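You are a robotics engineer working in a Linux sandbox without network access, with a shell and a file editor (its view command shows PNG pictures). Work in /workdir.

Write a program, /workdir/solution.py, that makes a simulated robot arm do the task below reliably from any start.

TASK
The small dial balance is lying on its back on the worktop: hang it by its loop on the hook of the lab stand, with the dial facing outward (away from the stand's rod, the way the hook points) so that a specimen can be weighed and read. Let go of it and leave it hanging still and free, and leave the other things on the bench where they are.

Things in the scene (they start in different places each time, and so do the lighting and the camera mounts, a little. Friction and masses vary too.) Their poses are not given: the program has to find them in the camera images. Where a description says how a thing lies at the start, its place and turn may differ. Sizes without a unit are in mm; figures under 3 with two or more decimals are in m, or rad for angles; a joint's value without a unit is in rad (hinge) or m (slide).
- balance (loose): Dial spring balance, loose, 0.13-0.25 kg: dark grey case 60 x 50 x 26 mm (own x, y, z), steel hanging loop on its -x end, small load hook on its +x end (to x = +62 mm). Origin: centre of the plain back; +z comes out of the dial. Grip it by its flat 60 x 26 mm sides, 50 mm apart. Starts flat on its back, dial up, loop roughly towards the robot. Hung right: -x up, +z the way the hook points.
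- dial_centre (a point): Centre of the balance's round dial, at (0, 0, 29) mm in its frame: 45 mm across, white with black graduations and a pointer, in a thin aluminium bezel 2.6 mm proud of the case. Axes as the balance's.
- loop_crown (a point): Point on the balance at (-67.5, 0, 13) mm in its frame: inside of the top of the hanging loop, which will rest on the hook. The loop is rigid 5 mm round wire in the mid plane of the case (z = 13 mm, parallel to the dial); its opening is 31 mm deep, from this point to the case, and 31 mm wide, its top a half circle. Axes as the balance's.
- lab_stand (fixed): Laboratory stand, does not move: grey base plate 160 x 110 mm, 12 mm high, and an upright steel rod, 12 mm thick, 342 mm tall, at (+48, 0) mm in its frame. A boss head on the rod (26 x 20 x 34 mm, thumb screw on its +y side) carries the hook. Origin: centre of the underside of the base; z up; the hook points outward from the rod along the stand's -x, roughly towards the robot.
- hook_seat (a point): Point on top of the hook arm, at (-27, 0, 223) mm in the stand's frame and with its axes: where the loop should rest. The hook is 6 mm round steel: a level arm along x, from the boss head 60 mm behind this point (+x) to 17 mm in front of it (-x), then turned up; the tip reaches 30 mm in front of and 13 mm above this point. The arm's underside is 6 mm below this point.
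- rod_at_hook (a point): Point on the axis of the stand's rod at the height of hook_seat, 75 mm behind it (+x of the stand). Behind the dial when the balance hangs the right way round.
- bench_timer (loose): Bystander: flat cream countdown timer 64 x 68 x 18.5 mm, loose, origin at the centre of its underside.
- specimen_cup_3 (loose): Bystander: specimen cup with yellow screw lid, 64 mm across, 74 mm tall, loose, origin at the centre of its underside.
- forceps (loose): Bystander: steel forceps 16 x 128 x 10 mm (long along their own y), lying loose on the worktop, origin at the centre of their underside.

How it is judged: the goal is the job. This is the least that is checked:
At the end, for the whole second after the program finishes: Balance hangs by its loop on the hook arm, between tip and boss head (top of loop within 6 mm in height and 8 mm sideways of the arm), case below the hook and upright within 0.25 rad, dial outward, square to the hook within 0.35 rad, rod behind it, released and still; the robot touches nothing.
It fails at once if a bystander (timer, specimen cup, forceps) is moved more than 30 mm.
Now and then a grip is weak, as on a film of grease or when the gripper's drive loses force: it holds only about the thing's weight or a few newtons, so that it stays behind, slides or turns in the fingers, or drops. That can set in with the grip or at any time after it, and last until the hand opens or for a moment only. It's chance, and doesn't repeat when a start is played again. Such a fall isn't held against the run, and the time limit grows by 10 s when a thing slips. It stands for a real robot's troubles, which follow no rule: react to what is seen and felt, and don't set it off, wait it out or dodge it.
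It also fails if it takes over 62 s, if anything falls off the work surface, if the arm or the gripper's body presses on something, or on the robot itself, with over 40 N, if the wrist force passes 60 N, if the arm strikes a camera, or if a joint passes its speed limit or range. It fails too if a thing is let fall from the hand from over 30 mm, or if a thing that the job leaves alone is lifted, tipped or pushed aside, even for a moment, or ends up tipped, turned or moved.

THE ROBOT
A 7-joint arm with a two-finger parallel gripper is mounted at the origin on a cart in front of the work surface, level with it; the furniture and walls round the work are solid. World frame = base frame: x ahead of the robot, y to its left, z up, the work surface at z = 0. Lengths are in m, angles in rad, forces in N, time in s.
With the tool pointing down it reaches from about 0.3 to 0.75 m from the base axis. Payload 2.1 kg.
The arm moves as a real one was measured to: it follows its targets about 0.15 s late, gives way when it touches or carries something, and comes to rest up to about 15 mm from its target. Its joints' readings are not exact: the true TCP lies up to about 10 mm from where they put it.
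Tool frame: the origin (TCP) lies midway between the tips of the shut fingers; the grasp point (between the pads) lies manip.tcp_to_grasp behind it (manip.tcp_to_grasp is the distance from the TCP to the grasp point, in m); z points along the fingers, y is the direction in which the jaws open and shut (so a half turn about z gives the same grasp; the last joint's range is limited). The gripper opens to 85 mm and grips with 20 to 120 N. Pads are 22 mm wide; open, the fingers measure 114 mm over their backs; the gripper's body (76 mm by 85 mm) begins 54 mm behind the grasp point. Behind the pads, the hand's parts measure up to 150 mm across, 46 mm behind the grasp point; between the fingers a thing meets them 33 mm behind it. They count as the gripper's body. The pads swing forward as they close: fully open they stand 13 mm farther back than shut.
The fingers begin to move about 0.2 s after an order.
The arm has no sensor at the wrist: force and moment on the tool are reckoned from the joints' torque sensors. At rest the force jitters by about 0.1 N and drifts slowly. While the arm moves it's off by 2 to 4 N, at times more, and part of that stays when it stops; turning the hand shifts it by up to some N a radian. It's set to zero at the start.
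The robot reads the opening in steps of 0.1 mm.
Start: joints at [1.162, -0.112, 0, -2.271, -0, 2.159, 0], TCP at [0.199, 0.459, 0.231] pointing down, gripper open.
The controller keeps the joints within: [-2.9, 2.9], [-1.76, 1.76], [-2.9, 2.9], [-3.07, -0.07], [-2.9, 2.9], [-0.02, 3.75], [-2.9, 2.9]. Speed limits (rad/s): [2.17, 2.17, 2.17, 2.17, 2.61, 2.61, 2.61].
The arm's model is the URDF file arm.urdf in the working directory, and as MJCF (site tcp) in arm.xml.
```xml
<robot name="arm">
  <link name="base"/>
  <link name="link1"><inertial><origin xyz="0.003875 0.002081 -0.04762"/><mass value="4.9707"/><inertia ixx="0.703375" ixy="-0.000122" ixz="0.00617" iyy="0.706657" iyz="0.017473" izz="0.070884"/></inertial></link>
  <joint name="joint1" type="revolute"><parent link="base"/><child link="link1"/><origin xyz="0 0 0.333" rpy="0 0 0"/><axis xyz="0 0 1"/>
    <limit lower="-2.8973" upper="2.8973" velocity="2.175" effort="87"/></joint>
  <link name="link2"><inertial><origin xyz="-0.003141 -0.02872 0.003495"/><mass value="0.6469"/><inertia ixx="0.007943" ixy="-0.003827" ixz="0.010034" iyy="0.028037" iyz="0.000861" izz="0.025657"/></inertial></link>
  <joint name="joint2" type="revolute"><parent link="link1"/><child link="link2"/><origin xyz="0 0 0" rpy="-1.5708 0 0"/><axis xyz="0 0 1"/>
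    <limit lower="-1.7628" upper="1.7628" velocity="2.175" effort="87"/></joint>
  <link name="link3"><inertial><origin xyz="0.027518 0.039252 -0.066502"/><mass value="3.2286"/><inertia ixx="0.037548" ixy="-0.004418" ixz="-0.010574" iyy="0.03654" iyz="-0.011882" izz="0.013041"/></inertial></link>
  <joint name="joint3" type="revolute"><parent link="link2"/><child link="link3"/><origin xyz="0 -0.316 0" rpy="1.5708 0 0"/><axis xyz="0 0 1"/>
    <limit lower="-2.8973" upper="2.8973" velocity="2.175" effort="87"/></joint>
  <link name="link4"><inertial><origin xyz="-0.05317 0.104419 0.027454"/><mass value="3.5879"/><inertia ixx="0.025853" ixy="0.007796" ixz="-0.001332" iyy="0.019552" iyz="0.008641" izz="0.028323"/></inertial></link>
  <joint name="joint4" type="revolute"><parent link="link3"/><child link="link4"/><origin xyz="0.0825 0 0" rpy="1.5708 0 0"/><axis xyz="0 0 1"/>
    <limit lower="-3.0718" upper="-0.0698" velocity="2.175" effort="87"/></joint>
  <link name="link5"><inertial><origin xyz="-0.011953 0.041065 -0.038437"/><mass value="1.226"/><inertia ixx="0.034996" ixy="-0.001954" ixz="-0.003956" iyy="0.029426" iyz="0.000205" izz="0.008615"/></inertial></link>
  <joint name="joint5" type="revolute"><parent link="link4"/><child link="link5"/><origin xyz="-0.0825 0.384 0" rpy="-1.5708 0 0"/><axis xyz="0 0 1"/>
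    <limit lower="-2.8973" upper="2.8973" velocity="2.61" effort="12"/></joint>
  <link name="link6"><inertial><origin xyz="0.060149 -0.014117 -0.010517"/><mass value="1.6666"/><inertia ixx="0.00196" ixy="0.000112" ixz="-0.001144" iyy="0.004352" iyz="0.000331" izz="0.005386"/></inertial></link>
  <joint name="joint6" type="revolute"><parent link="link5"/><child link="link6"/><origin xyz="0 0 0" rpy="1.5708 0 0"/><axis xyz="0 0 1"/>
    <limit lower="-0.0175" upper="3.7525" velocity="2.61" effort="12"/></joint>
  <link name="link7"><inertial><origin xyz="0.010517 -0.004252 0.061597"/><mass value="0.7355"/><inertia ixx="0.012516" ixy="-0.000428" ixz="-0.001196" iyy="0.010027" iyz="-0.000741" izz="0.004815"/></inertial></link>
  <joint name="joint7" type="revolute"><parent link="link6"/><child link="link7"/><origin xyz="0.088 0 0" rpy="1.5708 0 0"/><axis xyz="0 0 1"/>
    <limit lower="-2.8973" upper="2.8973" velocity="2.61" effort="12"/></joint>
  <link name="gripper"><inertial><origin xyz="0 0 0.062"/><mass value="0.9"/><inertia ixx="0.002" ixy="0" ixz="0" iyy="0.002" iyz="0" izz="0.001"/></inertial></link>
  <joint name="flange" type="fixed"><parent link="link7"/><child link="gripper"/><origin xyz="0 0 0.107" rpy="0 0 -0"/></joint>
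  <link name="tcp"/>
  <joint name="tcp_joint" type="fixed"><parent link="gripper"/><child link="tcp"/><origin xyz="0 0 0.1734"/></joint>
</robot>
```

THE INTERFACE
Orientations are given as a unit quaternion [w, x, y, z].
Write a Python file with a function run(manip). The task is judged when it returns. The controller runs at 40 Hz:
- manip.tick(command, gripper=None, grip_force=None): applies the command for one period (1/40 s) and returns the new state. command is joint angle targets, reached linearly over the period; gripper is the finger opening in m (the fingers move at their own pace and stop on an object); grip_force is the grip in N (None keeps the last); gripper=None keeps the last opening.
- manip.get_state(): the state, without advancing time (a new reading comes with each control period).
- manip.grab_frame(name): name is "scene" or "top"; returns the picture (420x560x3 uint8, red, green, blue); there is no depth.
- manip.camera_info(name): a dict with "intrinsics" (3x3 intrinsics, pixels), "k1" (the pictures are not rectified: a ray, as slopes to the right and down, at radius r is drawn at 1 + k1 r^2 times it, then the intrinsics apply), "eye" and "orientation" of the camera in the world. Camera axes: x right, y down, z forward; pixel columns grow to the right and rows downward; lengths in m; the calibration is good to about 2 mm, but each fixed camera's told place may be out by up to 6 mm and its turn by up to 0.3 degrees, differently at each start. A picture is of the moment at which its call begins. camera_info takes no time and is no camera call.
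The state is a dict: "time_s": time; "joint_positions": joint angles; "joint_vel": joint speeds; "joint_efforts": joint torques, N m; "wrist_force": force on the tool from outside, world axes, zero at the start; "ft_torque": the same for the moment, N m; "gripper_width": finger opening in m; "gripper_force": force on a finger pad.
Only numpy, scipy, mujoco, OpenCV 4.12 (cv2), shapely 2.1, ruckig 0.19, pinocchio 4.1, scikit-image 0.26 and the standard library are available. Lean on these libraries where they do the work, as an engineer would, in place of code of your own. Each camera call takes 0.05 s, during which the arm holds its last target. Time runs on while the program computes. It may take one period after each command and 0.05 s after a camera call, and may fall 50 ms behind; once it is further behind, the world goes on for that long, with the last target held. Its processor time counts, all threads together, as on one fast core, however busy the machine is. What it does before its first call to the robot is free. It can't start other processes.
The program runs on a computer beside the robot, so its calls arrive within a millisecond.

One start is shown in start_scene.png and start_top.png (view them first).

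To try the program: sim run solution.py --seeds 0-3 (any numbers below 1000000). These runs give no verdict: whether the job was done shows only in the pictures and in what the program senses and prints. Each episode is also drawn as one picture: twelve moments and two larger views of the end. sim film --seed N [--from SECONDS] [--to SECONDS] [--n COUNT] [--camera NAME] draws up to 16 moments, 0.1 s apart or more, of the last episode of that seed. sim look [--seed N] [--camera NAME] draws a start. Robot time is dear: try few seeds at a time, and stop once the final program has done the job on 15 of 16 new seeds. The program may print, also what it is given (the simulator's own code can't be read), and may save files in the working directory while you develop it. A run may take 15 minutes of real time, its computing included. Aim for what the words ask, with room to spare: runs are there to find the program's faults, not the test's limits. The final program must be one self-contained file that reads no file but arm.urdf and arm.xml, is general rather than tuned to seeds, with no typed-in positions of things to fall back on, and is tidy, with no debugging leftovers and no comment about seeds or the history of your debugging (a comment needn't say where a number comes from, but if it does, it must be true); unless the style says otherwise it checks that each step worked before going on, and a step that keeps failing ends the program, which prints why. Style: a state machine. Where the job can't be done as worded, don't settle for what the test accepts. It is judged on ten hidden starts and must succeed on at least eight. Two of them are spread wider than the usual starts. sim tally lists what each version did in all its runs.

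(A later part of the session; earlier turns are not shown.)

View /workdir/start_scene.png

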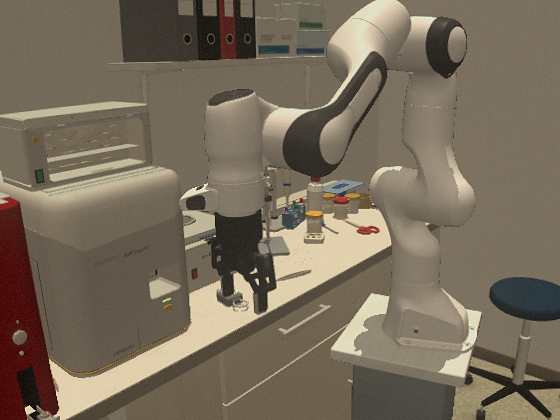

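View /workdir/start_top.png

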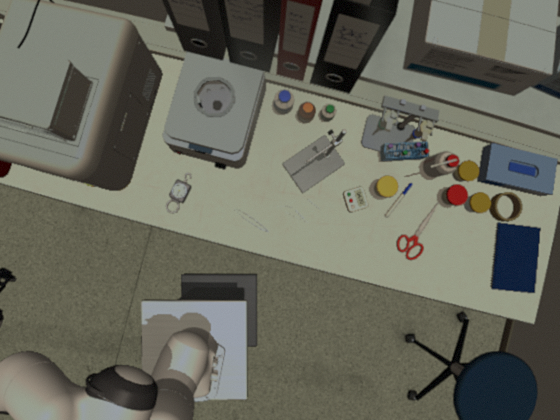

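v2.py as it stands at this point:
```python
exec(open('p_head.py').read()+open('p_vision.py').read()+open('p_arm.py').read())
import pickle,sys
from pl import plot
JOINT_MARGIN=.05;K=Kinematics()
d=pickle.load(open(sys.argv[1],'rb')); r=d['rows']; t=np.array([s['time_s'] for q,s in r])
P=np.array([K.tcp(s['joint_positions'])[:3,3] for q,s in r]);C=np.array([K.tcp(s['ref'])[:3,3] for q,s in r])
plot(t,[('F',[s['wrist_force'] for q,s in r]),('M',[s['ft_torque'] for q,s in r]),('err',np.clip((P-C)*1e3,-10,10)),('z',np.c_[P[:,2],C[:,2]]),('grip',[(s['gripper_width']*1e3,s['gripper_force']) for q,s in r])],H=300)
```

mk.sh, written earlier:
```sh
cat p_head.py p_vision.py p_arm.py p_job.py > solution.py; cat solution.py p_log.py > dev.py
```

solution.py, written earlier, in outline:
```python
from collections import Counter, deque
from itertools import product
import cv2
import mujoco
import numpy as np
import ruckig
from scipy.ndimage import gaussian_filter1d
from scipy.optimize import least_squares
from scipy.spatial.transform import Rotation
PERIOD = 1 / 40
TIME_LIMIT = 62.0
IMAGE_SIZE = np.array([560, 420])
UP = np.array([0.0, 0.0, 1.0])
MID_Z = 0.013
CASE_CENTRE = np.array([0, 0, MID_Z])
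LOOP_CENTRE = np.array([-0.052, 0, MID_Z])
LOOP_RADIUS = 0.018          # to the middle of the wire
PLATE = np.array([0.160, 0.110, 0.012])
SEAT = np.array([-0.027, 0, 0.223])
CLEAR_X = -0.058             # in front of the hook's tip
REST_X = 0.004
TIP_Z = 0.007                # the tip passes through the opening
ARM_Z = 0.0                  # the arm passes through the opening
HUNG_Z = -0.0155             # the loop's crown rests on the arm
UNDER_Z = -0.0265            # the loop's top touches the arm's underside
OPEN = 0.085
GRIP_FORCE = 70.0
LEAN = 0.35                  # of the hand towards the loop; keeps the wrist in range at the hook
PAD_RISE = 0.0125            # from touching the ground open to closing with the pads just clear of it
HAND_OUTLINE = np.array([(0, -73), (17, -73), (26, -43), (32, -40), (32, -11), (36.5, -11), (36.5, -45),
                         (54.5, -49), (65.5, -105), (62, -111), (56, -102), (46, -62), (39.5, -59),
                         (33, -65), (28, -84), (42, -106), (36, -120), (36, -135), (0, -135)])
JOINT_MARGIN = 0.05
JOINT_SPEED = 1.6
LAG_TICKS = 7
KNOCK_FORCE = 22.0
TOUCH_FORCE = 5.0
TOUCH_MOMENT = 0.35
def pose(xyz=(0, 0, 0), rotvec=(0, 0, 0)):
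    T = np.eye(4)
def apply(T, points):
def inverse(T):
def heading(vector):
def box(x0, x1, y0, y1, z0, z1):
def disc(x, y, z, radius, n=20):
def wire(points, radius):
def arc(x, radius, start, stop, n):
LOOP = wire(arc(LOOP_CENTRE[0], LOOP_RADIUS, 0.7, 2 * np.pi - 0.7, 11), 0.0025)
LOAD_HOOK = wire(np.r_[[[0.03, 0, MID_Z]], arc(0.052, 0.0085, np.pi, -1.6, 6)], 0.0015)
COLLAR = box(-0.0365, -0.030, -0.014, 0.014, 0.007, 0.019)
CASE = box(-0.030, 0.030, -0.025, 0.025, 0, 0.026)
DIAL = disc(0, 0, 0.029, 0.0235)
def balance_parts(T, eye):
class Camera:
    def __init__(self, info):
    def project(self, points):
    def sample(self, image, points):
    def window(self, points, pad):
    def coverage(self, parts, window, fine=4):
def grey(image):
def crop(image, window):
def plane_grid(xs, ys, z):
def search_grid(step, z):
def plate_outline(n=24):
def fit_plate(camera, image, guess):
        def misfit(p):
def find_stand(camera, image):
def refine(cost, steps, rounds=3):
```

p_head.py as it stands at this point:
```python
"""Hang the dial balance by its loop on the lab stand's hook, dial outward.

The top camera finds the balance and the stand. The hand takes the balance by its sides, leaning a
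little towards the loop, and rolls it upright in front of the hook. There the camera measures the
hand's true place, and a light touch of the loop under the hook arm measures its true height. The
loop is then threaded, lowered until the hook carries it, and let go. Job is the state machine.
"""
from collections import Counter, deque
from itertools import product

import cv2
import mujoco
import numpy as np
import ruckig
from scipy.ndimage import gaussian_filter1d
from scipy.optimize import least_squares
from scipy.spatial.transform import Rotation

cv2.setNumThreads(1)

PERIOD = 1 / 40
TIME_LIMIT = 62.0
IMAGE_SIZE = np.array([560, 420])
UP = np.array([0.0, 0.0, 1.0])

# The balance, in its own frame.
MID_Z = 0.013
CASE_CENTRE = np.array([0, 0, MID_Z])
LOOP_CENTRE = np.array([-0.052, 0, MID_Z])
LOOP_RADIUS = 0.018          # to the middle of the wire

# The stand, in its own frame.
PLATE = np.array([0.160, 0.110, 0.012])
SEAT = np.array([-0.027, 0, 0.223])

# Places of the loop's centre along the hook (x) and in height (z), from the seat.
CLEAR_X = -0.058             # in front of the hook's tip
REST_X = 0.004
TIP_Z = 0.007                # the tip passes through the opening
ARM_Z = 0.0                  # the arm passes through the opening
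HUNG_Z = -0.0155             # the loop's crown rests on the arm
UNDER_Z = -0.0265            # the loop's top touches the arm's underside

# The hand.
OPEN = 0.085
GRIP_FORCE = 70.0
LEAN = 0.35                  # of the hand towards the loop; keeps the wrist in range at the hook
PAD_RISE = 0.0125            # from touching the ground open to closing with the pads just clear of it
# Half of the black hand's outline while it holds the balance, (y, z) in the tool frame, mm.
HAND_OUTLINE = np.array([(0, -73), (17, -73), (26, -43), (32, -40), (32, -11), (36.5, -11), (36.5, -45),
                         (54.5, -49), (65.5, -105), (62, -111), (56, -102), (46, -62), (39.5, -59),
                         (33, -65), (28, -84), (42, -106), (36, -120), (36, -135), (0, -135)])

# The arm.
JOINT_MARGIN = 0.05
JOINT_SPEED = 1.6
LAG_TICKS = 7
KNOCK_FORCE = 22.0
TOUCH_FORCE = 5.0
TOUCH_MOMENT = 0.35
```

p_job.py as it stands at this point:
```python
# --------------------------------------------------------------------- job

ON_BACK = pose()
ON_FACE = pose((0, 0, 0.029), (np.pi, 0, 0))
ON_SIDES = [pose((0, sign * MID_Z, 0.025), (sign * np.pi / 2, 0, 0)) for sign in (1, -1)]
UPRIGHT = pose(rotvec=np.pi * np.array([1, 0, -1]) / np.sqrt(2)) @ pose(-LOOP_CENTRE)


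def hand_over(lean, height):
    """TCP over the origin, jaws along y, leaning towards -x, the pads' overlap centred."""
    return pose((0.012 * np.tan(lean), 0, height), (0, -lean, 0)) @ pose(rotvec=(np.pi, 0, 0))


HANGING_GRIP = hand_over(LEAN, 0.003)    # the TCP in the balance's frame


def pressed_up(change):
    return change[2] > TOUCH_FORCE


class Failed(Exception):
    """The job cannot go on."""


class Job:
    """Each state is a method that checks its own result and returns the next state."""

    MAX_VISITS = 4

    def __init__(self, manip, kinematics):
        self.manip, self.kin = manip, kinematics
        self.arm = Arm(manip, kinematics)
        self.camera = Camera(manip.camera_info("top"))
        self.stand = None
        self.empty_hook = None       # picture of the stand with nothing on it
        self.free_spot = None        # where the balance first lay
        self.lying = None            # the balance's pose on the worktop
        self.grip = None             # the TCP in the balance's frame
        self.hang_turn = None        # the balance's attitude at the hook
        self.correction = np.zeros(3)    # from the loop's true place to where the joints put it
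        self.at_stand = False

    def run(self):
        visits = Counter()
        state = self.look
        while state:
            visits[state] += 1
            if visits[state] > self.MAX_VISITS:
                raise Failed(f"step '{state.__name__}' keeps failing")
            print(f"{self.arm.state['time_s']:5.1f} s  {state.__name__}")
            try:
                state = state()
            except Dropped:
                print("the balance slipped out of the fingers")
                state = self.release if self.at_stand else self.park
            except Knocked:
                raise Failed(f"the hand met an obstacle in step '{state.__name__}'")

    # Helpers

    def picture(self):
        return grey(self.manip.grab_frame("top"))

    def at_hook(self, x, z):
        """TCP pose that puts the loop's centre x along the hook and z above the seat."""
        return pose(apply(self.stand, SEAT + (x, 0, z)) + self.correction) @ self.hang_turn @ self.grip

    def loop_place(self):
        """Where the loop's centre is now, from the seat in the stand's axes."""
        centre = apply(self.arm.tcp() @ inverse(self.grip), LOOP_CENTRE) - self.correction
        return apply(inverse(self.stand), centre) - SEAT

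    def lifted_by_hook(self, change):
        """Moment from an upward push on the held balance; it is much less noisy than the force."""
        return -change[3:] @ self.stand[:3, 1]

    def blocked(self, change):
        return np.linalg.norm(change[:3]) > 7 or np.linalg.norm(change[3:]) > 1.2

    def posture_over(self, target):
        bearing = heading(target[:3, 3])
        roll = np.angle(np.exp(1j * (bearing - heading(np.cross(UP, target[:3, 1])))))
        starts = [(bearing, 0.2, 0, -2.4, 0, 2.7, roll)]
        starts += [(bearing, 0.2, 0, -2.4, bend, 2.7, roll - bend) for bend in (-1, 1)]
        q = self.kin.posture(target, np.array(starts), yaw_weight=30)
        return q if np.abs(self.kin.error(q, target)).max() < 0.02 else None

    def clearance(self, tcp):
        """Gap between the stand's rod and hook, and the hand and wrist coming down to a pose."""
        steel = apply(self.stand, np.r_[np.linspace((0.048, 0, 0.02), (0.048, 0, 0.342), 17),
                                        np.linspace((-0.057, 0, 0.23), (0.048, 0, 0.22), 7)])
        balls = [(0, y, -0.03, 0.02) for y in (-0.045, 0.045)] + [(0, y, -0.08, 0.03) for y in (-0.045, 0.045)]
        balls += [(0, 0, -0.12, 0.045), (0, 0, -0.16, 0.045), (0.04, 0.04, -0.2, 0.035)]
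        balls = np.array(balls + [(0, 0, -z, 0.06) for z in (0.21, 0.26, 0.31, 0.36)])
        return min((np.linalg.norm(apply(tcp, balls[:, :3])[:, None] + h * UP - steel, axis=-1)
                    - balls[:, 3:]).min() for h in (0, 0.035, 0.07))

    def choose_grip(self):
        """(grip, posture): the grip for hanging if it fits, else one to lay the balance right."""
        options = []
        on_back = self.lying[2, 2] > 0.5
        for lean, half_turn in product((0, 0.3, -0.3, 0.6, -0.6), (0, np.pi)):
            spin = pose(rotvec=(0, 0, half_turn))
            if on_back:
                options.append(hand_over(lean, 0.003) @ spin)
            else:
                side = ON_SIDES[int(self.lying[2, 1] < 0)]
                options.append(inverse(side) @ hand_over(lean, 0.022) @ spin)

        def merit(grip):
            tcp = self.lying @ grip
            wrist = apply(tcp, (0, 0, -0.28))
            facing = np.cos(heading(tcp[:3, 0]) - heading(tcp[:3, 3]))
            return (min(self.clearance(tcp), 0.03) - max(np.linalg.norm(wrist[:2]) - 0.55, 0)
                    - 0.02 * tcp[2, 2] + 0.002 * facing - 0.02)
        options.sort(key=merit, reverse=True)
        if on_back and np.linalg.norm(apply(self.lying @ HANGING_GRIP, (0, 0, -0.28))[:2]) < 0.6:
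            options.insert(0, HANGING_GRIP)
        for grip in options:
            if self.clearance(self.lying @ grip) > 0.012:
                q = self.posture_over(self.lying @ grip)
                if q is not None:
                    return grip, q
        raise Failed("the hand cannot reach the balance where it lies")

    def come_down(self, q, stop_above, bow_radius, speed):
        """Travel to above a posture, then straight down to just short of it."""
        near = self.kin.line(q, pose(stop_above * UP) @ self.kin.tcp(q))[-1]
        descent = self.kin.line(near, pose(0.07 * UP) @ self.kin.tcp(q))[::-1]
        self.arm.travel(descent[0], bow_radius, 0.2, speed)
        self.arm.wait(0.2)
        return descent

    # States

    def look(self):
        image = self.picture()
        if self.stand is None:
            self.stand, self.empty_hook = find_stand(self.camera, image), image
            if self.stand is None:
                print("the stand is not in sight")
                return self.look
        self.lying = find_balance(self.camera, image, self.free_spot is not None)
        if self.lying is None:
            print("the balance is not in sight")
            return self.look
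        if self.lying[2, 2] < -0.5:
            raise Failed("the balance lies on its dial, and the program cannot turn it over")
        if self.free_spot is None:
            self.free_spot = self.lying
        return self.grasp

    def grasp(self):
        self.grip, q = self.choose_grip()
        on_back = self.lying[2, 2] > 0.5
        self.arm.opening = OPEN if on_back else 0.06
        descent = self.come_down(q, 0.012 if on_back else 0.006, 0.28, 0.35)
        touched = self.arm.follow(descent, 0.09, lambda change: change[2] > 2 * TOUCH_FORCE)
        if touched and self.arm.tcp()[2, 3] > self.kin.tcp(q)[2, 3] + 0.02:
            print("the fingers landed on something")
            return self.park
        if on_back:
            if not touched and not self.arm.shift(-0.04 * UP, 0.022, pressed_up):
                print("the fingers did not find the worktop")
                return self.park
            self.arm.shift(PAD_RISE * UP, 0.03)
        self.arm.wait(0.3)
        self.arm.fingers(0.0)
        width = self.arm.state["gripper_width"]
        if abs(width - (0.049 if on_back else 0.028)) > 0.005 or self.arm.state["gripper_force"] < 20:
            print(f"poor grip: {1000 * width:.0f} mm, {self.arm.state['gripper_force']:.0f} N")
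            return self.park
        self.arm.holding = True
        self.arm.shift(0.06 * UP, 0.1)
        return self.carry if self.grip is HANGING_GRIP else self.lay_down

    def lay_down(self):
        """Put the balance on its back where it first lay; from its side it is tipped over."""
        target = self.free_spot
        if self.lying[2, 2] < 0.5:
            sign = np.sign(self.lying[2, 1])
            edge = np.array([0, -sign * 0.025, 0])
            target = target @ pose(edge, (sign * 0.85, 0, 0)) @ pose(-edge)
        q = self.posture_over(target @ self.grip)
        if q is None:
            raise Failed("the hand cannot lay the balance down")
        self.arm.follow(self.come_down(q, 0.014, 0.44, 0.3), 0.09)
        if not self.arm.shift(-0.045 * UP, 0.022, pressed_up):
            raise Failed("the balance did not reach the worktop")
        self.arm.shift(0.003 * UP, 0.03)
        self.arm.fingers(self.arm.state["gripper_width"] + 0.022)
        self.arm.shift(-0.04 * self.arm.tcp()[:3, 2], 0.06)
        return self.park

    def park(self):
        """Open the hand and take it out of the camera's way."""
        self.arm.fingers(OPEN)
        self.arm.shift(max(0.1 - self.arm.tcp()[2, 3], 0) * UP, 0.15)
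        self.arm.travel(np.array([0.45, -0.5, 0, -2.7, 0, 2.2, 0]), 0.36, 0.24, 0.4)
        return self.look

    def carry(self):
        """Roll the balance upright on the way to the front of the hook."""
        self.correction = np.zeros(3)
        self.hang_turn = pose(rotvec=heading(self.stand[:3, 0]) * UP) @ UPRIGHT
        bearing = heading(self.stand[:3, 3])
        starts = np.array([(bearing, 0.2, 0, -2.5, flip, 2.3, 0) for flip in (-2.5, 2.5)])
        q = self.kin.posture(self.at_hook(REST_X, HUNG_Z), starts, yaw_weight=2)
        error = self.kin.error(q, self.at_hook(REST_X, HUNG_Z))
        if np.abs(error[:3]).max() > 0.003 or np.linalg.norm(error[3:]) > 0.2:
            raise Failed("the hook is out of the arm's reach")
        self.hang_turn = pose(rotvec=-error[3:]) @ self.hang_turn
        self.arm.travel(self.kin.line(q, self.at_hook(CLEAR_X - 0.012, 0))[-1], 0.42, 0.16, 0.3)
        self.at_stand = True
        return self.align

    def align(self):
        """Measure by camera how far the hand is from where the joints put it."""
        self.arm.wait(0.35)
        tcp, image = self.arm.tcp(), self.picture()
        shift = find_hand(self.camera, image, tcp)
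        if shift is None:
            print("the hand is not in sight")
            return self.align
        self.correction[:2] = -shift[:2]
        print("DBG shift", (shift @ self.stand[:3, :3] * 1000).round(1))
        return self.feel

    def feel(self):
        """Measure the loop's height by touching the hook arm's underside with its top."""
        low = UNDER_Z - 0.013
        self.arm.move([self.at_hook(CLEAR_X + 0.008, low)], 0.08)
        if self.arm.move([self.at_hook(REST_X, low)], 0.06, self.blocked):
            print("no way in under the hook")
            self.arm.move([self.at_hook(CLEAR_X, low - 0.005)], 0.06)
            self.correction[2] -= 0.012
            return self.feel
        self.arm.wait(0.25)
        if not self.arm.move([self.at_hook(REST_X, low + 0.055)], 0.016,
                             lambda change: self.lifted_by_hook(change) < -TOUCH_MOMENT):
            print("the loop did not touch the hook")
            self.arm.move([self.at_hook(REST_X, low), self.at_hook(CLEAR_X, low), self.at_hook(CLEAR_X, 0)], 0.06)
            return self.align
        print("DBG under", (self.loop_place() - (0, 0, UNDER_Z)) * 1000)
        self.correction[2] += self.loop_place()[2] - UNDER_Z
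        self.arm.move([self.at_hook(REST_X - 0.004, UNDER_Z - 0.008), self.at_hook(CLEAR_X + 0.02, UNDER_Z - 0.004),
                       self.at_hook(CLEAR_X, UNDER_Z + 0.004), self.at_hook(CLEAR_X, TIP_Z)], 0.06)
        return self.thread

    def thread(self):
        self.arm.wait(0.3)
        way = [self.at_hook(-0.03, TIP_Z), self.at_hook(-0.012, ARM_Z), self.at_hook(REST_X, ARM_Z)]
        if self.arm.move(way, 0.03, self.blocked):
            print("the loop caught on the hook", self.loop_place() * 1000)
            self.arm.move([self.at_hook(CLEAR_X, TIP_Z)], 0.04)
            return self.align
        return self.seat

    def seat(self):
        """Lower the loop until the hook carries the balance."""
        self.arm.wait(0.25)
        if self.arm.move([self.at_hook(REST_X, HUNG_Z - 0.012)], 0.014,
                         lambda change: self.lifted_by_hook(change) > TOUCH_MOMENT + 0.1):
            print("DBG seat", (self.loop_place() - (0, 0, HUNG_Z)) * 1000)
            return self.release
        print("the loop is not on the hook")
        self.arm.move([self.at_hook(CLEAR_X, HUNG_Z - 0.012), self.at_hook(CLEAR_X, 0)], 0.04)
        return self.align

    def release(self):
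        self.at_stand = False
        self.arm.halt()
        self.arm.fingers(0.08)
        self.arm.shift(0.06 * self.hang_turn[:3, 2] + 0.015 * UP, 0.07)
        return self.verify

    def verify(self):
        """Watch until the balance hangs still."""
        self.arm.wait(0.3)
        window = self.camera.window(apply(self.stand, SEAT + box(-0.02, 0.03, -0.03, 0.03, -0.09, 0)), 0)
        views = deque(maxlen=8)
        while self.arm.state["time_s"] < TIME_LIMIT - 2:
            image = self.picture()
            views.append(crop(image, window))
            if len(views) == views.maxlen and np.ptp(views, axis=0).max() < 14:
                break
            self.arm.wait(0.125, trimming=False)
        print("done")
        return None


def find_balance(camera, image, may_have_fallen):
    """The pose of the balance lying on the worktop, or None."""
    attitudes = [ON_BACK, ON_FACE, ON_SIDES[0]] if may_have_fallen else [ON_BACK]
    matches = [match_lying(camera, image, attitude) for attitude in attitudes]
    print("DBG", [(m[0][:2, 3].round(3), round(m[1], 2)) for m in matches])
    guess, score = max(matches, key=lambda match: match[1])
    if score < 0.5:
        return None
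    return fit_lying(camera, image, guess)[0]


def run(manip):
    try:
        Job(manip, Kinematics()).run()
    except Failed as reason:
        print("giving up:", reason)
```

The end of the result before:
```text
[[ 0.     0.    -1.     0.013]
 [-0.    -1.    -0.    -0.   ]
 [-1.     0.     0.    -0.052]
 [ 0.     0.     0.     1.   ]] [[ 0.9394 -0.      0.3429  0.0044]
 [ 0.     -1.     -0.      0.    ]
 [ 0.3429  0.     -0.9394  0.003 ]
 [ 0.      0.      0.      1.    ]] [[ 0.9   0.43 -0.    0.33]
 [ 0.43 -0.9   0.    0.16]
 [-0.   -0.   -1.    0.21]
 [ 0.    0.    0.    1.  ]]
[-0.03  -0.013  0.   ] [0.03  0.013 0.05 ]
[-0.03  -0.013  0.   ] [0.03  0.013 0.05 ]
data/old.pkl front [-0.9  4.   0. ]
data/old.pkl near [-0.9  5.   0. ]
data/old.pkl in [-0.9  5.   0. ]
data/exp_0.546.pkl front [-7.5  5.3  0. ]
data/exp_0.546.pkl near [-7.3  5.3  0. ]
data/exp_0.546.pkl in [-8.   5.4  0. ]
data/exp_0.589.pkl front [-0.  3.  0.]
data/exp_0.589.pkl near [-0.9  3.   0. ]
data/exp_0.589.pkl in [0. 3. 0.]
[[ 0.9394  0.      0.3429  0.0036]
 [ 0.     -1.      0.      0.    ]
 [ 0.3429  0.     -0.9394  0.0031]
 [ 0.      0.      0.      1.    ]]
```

```bash
cd /workdir; sim run dev.py --seeds 1,3,4 2>&1 || sim run dev.py --seeds 1-3
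```

```text
seed 1: ran (30.67 s, 0.68 s of it while the program computed)
  peaks (forces smoothed over 0.04 s; joint_speed as a share of its limit): {'wrist_N': 10.93, 'joint_speed': 0.62}
  printed:
      0.0 s  look
    DBG [(array([0.493, 0.033]), np.float32(0.87))]
      0.0 s  grasp
      9.8 s  carry
     12.2 s  align
    DBG shift [-7.4  5.2  0. ]
     12.5 s  feel
    DBG under [ 3.35081916  0.02400027 11.20077814]
     20.4 s  thread
     23.6 s  seat
    DBG seat [ 5.00083136 -2.0514024  -0.38644575]
     25.5 s  release
     27.8 s  verify
    done
    data/r_0.546_-0.340.pkl yaw -0.58 bal [0.492 0.034] 0.21
seed 3: ran (30.19 s, 1.14 s of it while the program computed)
  peaks (forces smoothed over 0.04 s; joint_speed as a share of its limit): {'wrist_N': 14.85, 'joint_speed': 0.64}
  printed:
      0.0 s  look
    DBG [(array([0.448, 0.018]), np.float32(0.76))]
      0.0 s  grasp
     10.2 s  carry
     12.2 s  align
    DBG shift [ 2.8 -3.   0. ]
     12.5 s  feel
    DBG under [4.45864158 1.23060093 4.14630557]
     19.8 s  thread
     23.0 s  seat
    DBG seat [ 5.45787433 -1.2663188  -0.36061269]
     25.0 s  release
     27.3 s  verify
    done
    data/r_0.517_-0.294.pkl yaw -0.75 bal [0.448 0.02 ] -0.49
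seed 4: ran (31.39 s, 1.02 s of it while the program computed)
  peaks (forces smoothed over 0.04 s; joint_speed as a share of its limit): {'wrist_N': 12.68, 'joint_speed': 0.62}
  printed:
      0.0 s  look
    DBG [(array([0.496, 0.03 ]), np.float32(0.81))]
      0.0 s  grasp
     10.2 s  carry
     12.6 s  align
    DBG shift [-6.3 -3.8  0. ]
     12.9 s  feel
    DBG under [ 3.93175286  0.2394959  15.12367352]
     20.9 s  thread
     24.1 s  seat
    DBG seat [ 4.0166228   0.55528092 -0.43111365]
     25.9 s  release
     28.2 s  verify
    done
    data/r_0.559_-0.343.pkl yaw -1.01 bal [0.494 0.031] -0.23
seed 1 drawn, picture: /workdir/pics/film_24_1.png
seed 3 drawn, picture: /workdir/pics/film_24_3.png
seed 4 drawn, picture: /workdir/pics/film_24_4.png
3 run
```

View /workdir/pics/film_24_4.png

```bash
cd /workdir; python3 v2.py data/r_0.559_-0.343.pkl
```

View /workdir/b.png

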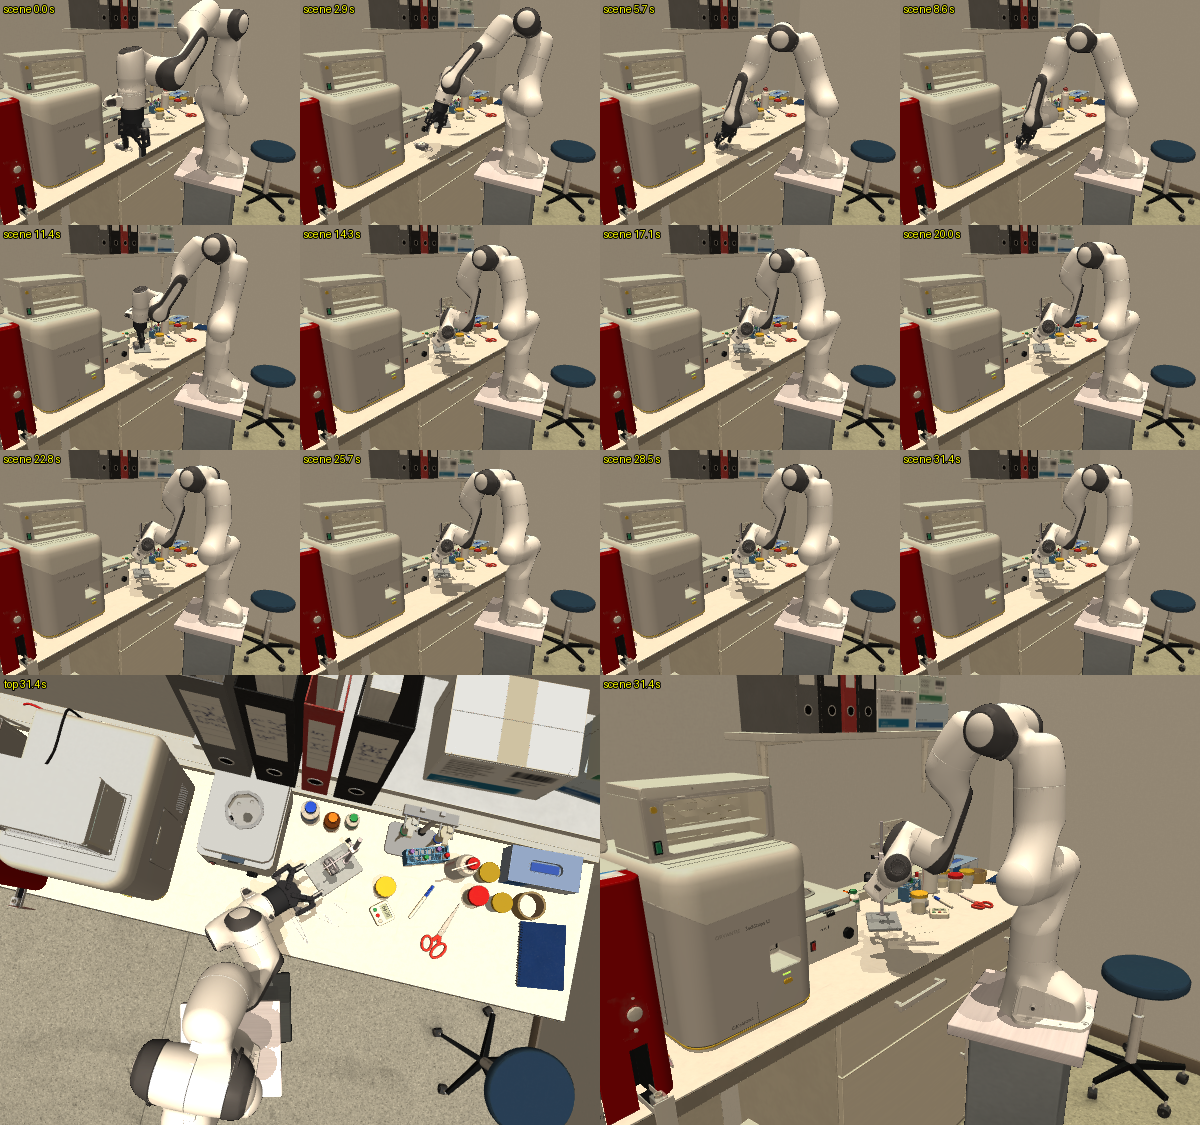

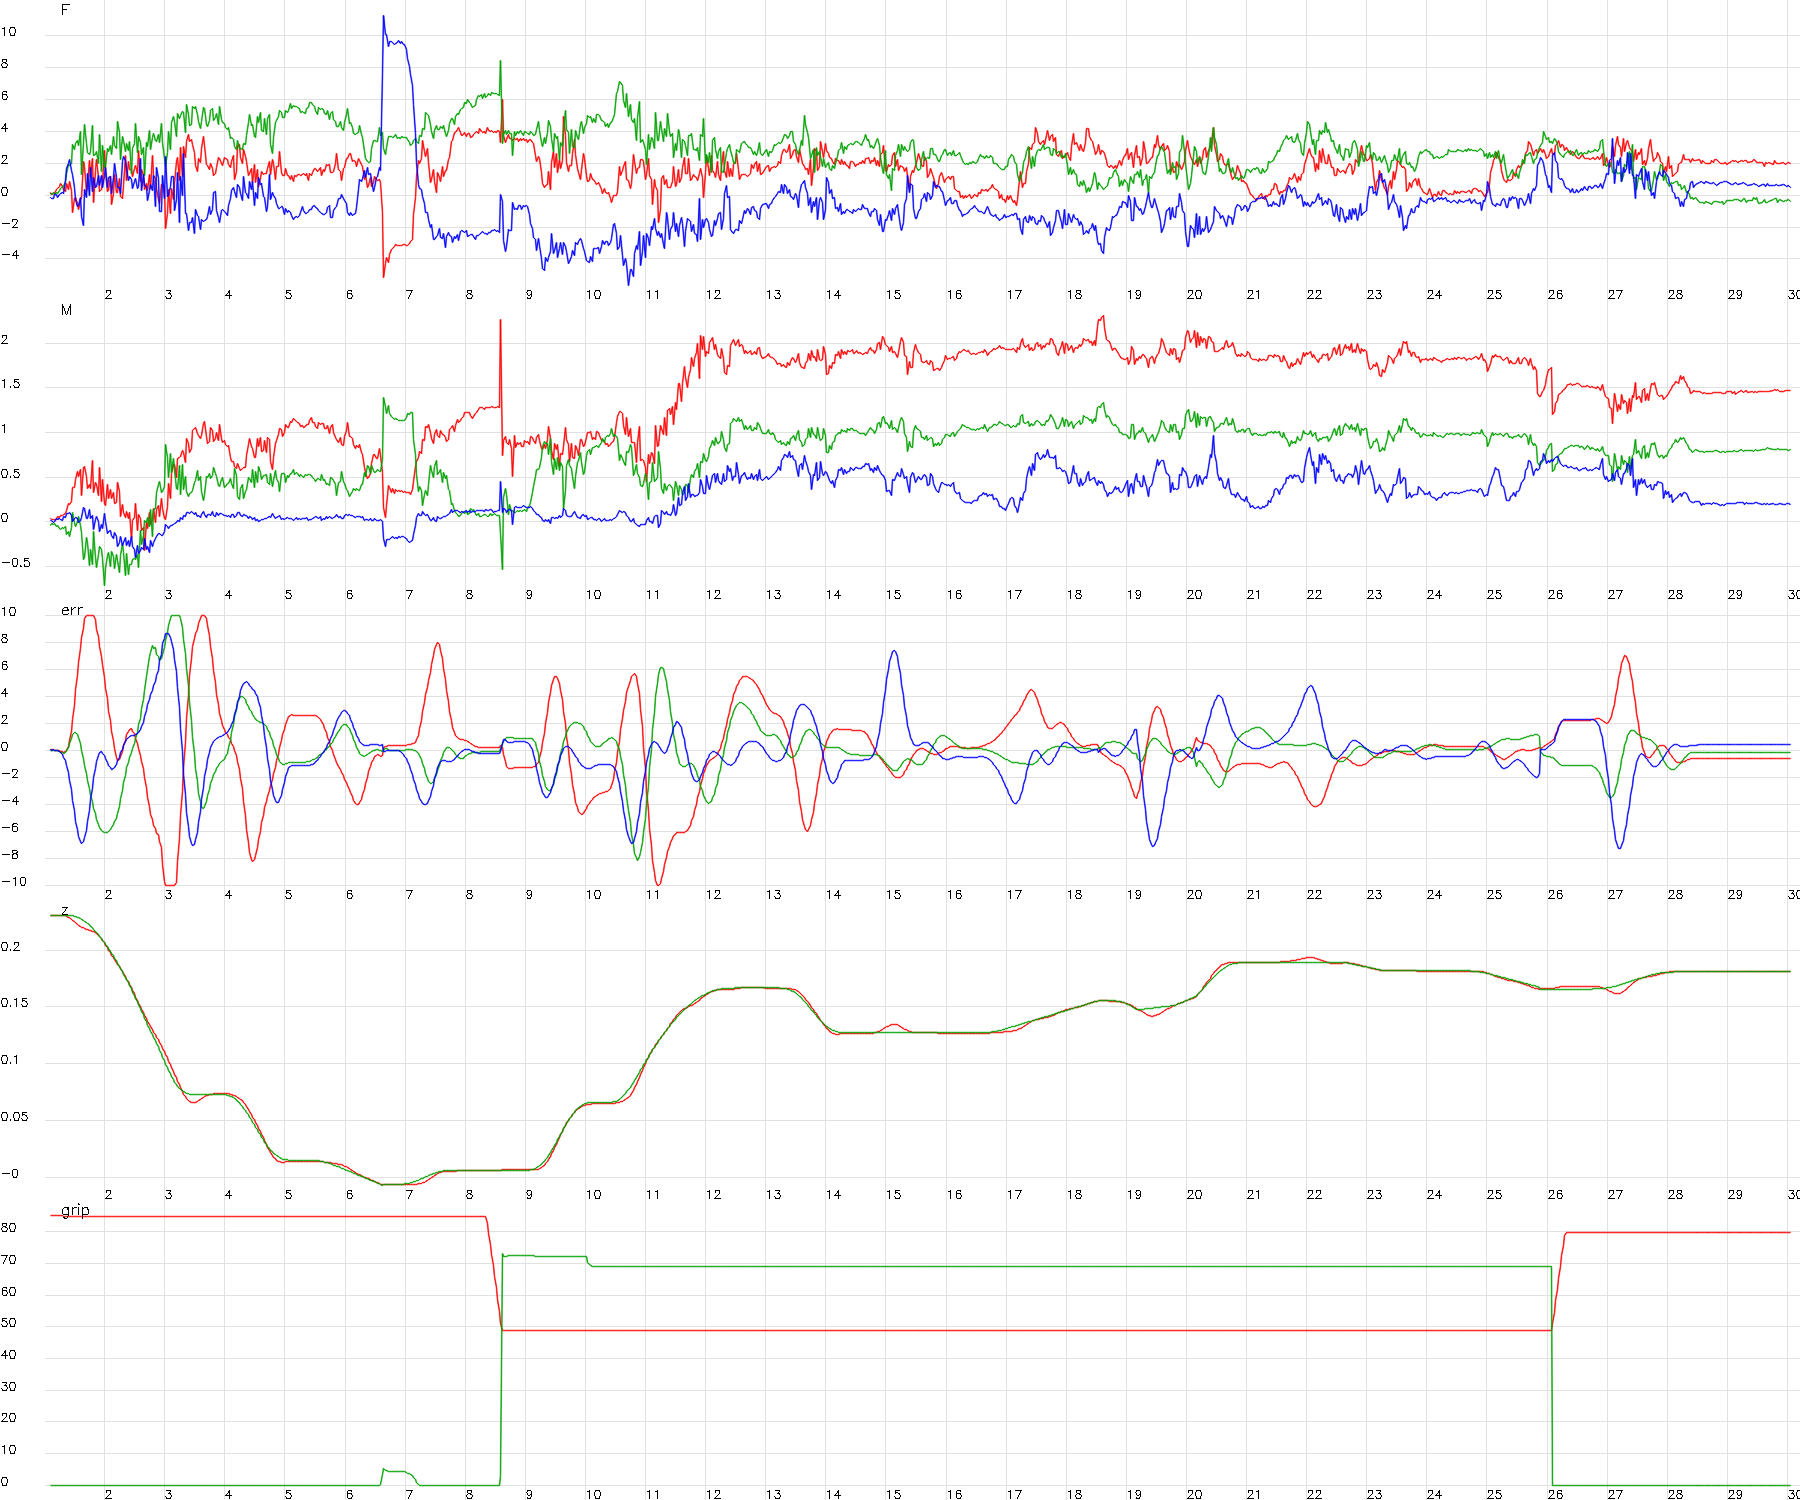

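```bash
cd /workdir; sed -i 's/^TOUCH_MOMENT = 0.35/TOUCH_MOMENT = 0.55/' p_head.py; sed -i 's/UNDER_Z - 0.013/UNDER_Z - 0.009/' p_job.py; sh mk.sh; sim run dev.py --seeds 5-12 | grep -v -E "drawn|printed|s  (look|grasp|carry|align|feel|thread|seat|release|verify)$"
cat > v7.py <<'E'
from solution import *
import pickle,glob,os,sys
K=Kinematics();L=[];M=[]
for f in sorted(glob.glob('data/r_*'),key=os.path.getmtime)[-int(sys.argv[1]):]:
    d=pickle.load(open(f,'rb')); cam=Camera(d['info']['top']); row=[]
    g=np.array([s['gripper_force'] for q,s in d['rows']]); t=np.array([s['time_s'] for q,s in d['rows']]); j=np.where((np.abs(np.diff(g))>1)&(g[:-1]>20))[0]; print(f,[(round(t[i],2),round(g[i+1])) for i in j][:10])
    for tag in('align','verify'):
        fr=[x for x in d['fr'] if x[0]==tag]
        if not fr: row.append(np.zeros((300,300,3),np.uint8)); continue
        _,s,im,G=fr[-1 if tag=='verify' else 0]; x0=-.075 if tag=='align' else 0
        g=apply(d['S'],SEAT+(x0,0,-.04)+plane_grid(np.linspace(.06,-.06,300),np.linspace(.06,-.06,300),0))
        row.append(cv2.convertScaleAbs(cam.sample(im,g)[...,::-1],alpha=1.4))
    cv2.putText(row[0],f[7:-4],(3,15),0,.5,(0,0,255)); L.append(np.hstack(row))
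while len(L)%3:L.append(L[0]*0)
cv2.imwrite('a.png',np.vstack([np.hstack(L[i:i+3]) for i in range(0,len(L),3)]))
E
python3 v7.py 12
```

View /workdir/a.png

```text
seed 5: ran (30.57 s, 0.95 s of it while the program computed)
  peaks (forces smoothed over 0.04 s; joint_speed as a share of its limit): {'wrist_N': 12.94, 'joint_speed': 0.64}
    DBG [(array([ 0.454, -0.066]), np.float32(0.8))]
    DBG shift [-1.9 -1.   0. ]
    DBG under [4.3941334  1.68351617 7.45361142]
    DBG seat [ 5.64989451 -0.75136126 -0.53782962]
    done
    data/r_0.488_-0.257.pkl yaw -0.91 bal [ 0.453 -0.066] -0.68
seed 6: ran (30.26 s, 0.91 s of it while the program computed)
  peaks (forces smoothed over 0.04 s; joint_speed as a share of its limit): {'wrist_N': 11.61, 'joint_speed': 0.62}
    DBG [(array([0.532, 0.072]), np.float32(0.77))]
    DBG shift [ 0.9 -1.   0. ]
    DBG under [4.30385357 1.28143546 9.06167317]
    DBG seat [ 5.27407907 -0.95467018 -0.62480024]
    done
    data/r_0.564_-0.306.pkl yaw -0.85 bal [0.531 0.072] 0.12
seed 7: ran (29.84 s, 0.82 s of it while the program computed)
  peaks (forces smoothed over 0.04 s; joint_speed as a share of its limit): {'wrist_N': 10.19, 'joint_speed': 0.61}
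    DBG [(array([0.472, 0.051]), np.float32(0.86))]
    DBG shift [-0.9  0.   0. ]
    DBG under [4.09671697 1.39158634 6.58983832]
    DBG seat [ 5.55437203 -0.80481228 -1.17680963]
    done
    data/r_0.533_-0.274.pkl yaw -0.93 bal [0.472 0.051] 0.22
seed 8: ran (31.16 s, 0.98 s of it while the program computed)
  peaks (forces smoothed over 0.04 s; joint_speed as a share of its limit): {'wrist_N': 11.12, 'joint_speed': 0.62}
    DBG [(array([ 0.487, -0.141]), np.float32(0.81))]
    DBG shift [-0.1 -1.   0. ]
    DBG under [4.44388178 0.94954821 7.81690161]
    DBG seat [ 5.51895073 -0.97736895 -0.70726513]
    done
    data/r_0.545_-0.360.pkl yaw -0.66 bal [ 0.487 -0.139] -0.42
seed 9: ran (30.71 s, 0.91 s of it while the program computed)
  peaks (forces smoothed over 0.04 s; joint_speed as a share of its limit): {'wrist_N': 12.62, 'joint_speed': 0.62}
    DBG [(array([0.52, 0.06]), np.float32(0.79))]
    DBG shift [3.  6.8 0. ]
    DBG under [6.41590516 1.15353259 0.14322748]
    DBG seat [ 5.5054256  -1.20190684 -1.16305752]
    done
    data/r_0.555_-0.315.pkl yaw -0.66 bal [0.52  0.059] 0.72
seed 10: ran (31.0 s, 0.88 s of it while the program computed)
  peaks (forces smoothed over 0.04 s; joint_speed as a share of its limit): {'wrist_N': 13.11, 'joint_speed': 0.62}
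    DBG [(array([ 0.469, -0.195]), np.float32(0.88))]
    DBG shift [-3.6  1.1  0. ]
    DBG under [4.84267985 1.83754123 2.45741063]
    DBG seat [ 5.26258149 -0.44720213 -1.22757717]
    done
    data/r_0.563_-0.364.pkl yaw -0.98 bal [ 0.469 -0.196] 0.6
seed 11: ran (15.97 s, 2.67 s of it while the program computed)
  peaks (forces smoothed over 0.04 s; joint_speed as a share of its limit): {'wrist_N': 10.06, 'joint_speed': 0.68}
    DBG [(array([0.472, 0.   ]), np.float32(0.7))]
    the balance slipped out of the fingers
      9.9 s  park
    DBG [(array([ 0.469, -0.003]), np.float32(0.69)), (array([ 0.706, -0.342]), np.float32(0.71)), (array([ 0.455, -0.012]), np.float32(0.69))]
    giving up: the balance lies on its dial, and the program cannot turn it over
    data/r_0.511_-0.416.pkl yaw -1.03 bal [0.471 0.   ] -0.2
seed 12: ran (31.14 s, 0.99 s of it while the program computed)
  peaks (forces smoothed over 0.04 s; joint_speed as a share of its limit): {'wrist_N': 14.45, 'joint_speed': 0.64}
    DBG [(array([0.484, 0.021]), np.float32(0.82))]
    DBG shift [-5.5  2.2  0. ]
    DBG under [ 3.97412969  1.18870719 10.20951856]
    DBG seat [ 5.28298722  0.05850796 -1.08356186]
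    done
    data/r_0.543_-0.302.pkl yaw -0.96 bal [0.484 0.02 ] -0.3
8 run
data/r_0.517_-0.294.pkl [(np.float64(25.22), 0)]
data/r_0.546_-0.340.pkl [(np.float64(25.7), 0)]
data/r_0.559_-0.343.pkl [(np.float64(10.02), 70), (np.float64(26.07), 0)]
data/r_0.564_-0.306.pkl [(np.float64(25.28), 0)]
data/r_0.533_-0.274.pkl [(np.float64(24.87), 0)]
data/r_0.488_-0.257.pkl [(np.float64(25.25), 0)]
data/r_0.545_-0.360.pkl [(np.float64(26.18), 0)]
data/r_0.511_-0.416.pkl [(np.float64(8.96), 37), (np.float64(8.98), 16)]
data/r_0.563_-0.364.pkl [(np.float64(26.02), 0)]
data/r_0.555_-0.315.pkl [(np.float64(8.43), 73), (np.float64(25.73), 0)]
data/r_0.543_-0.302.pkl [(np.float64(8.64), 73), (np.float64(26.17), 0)]
```

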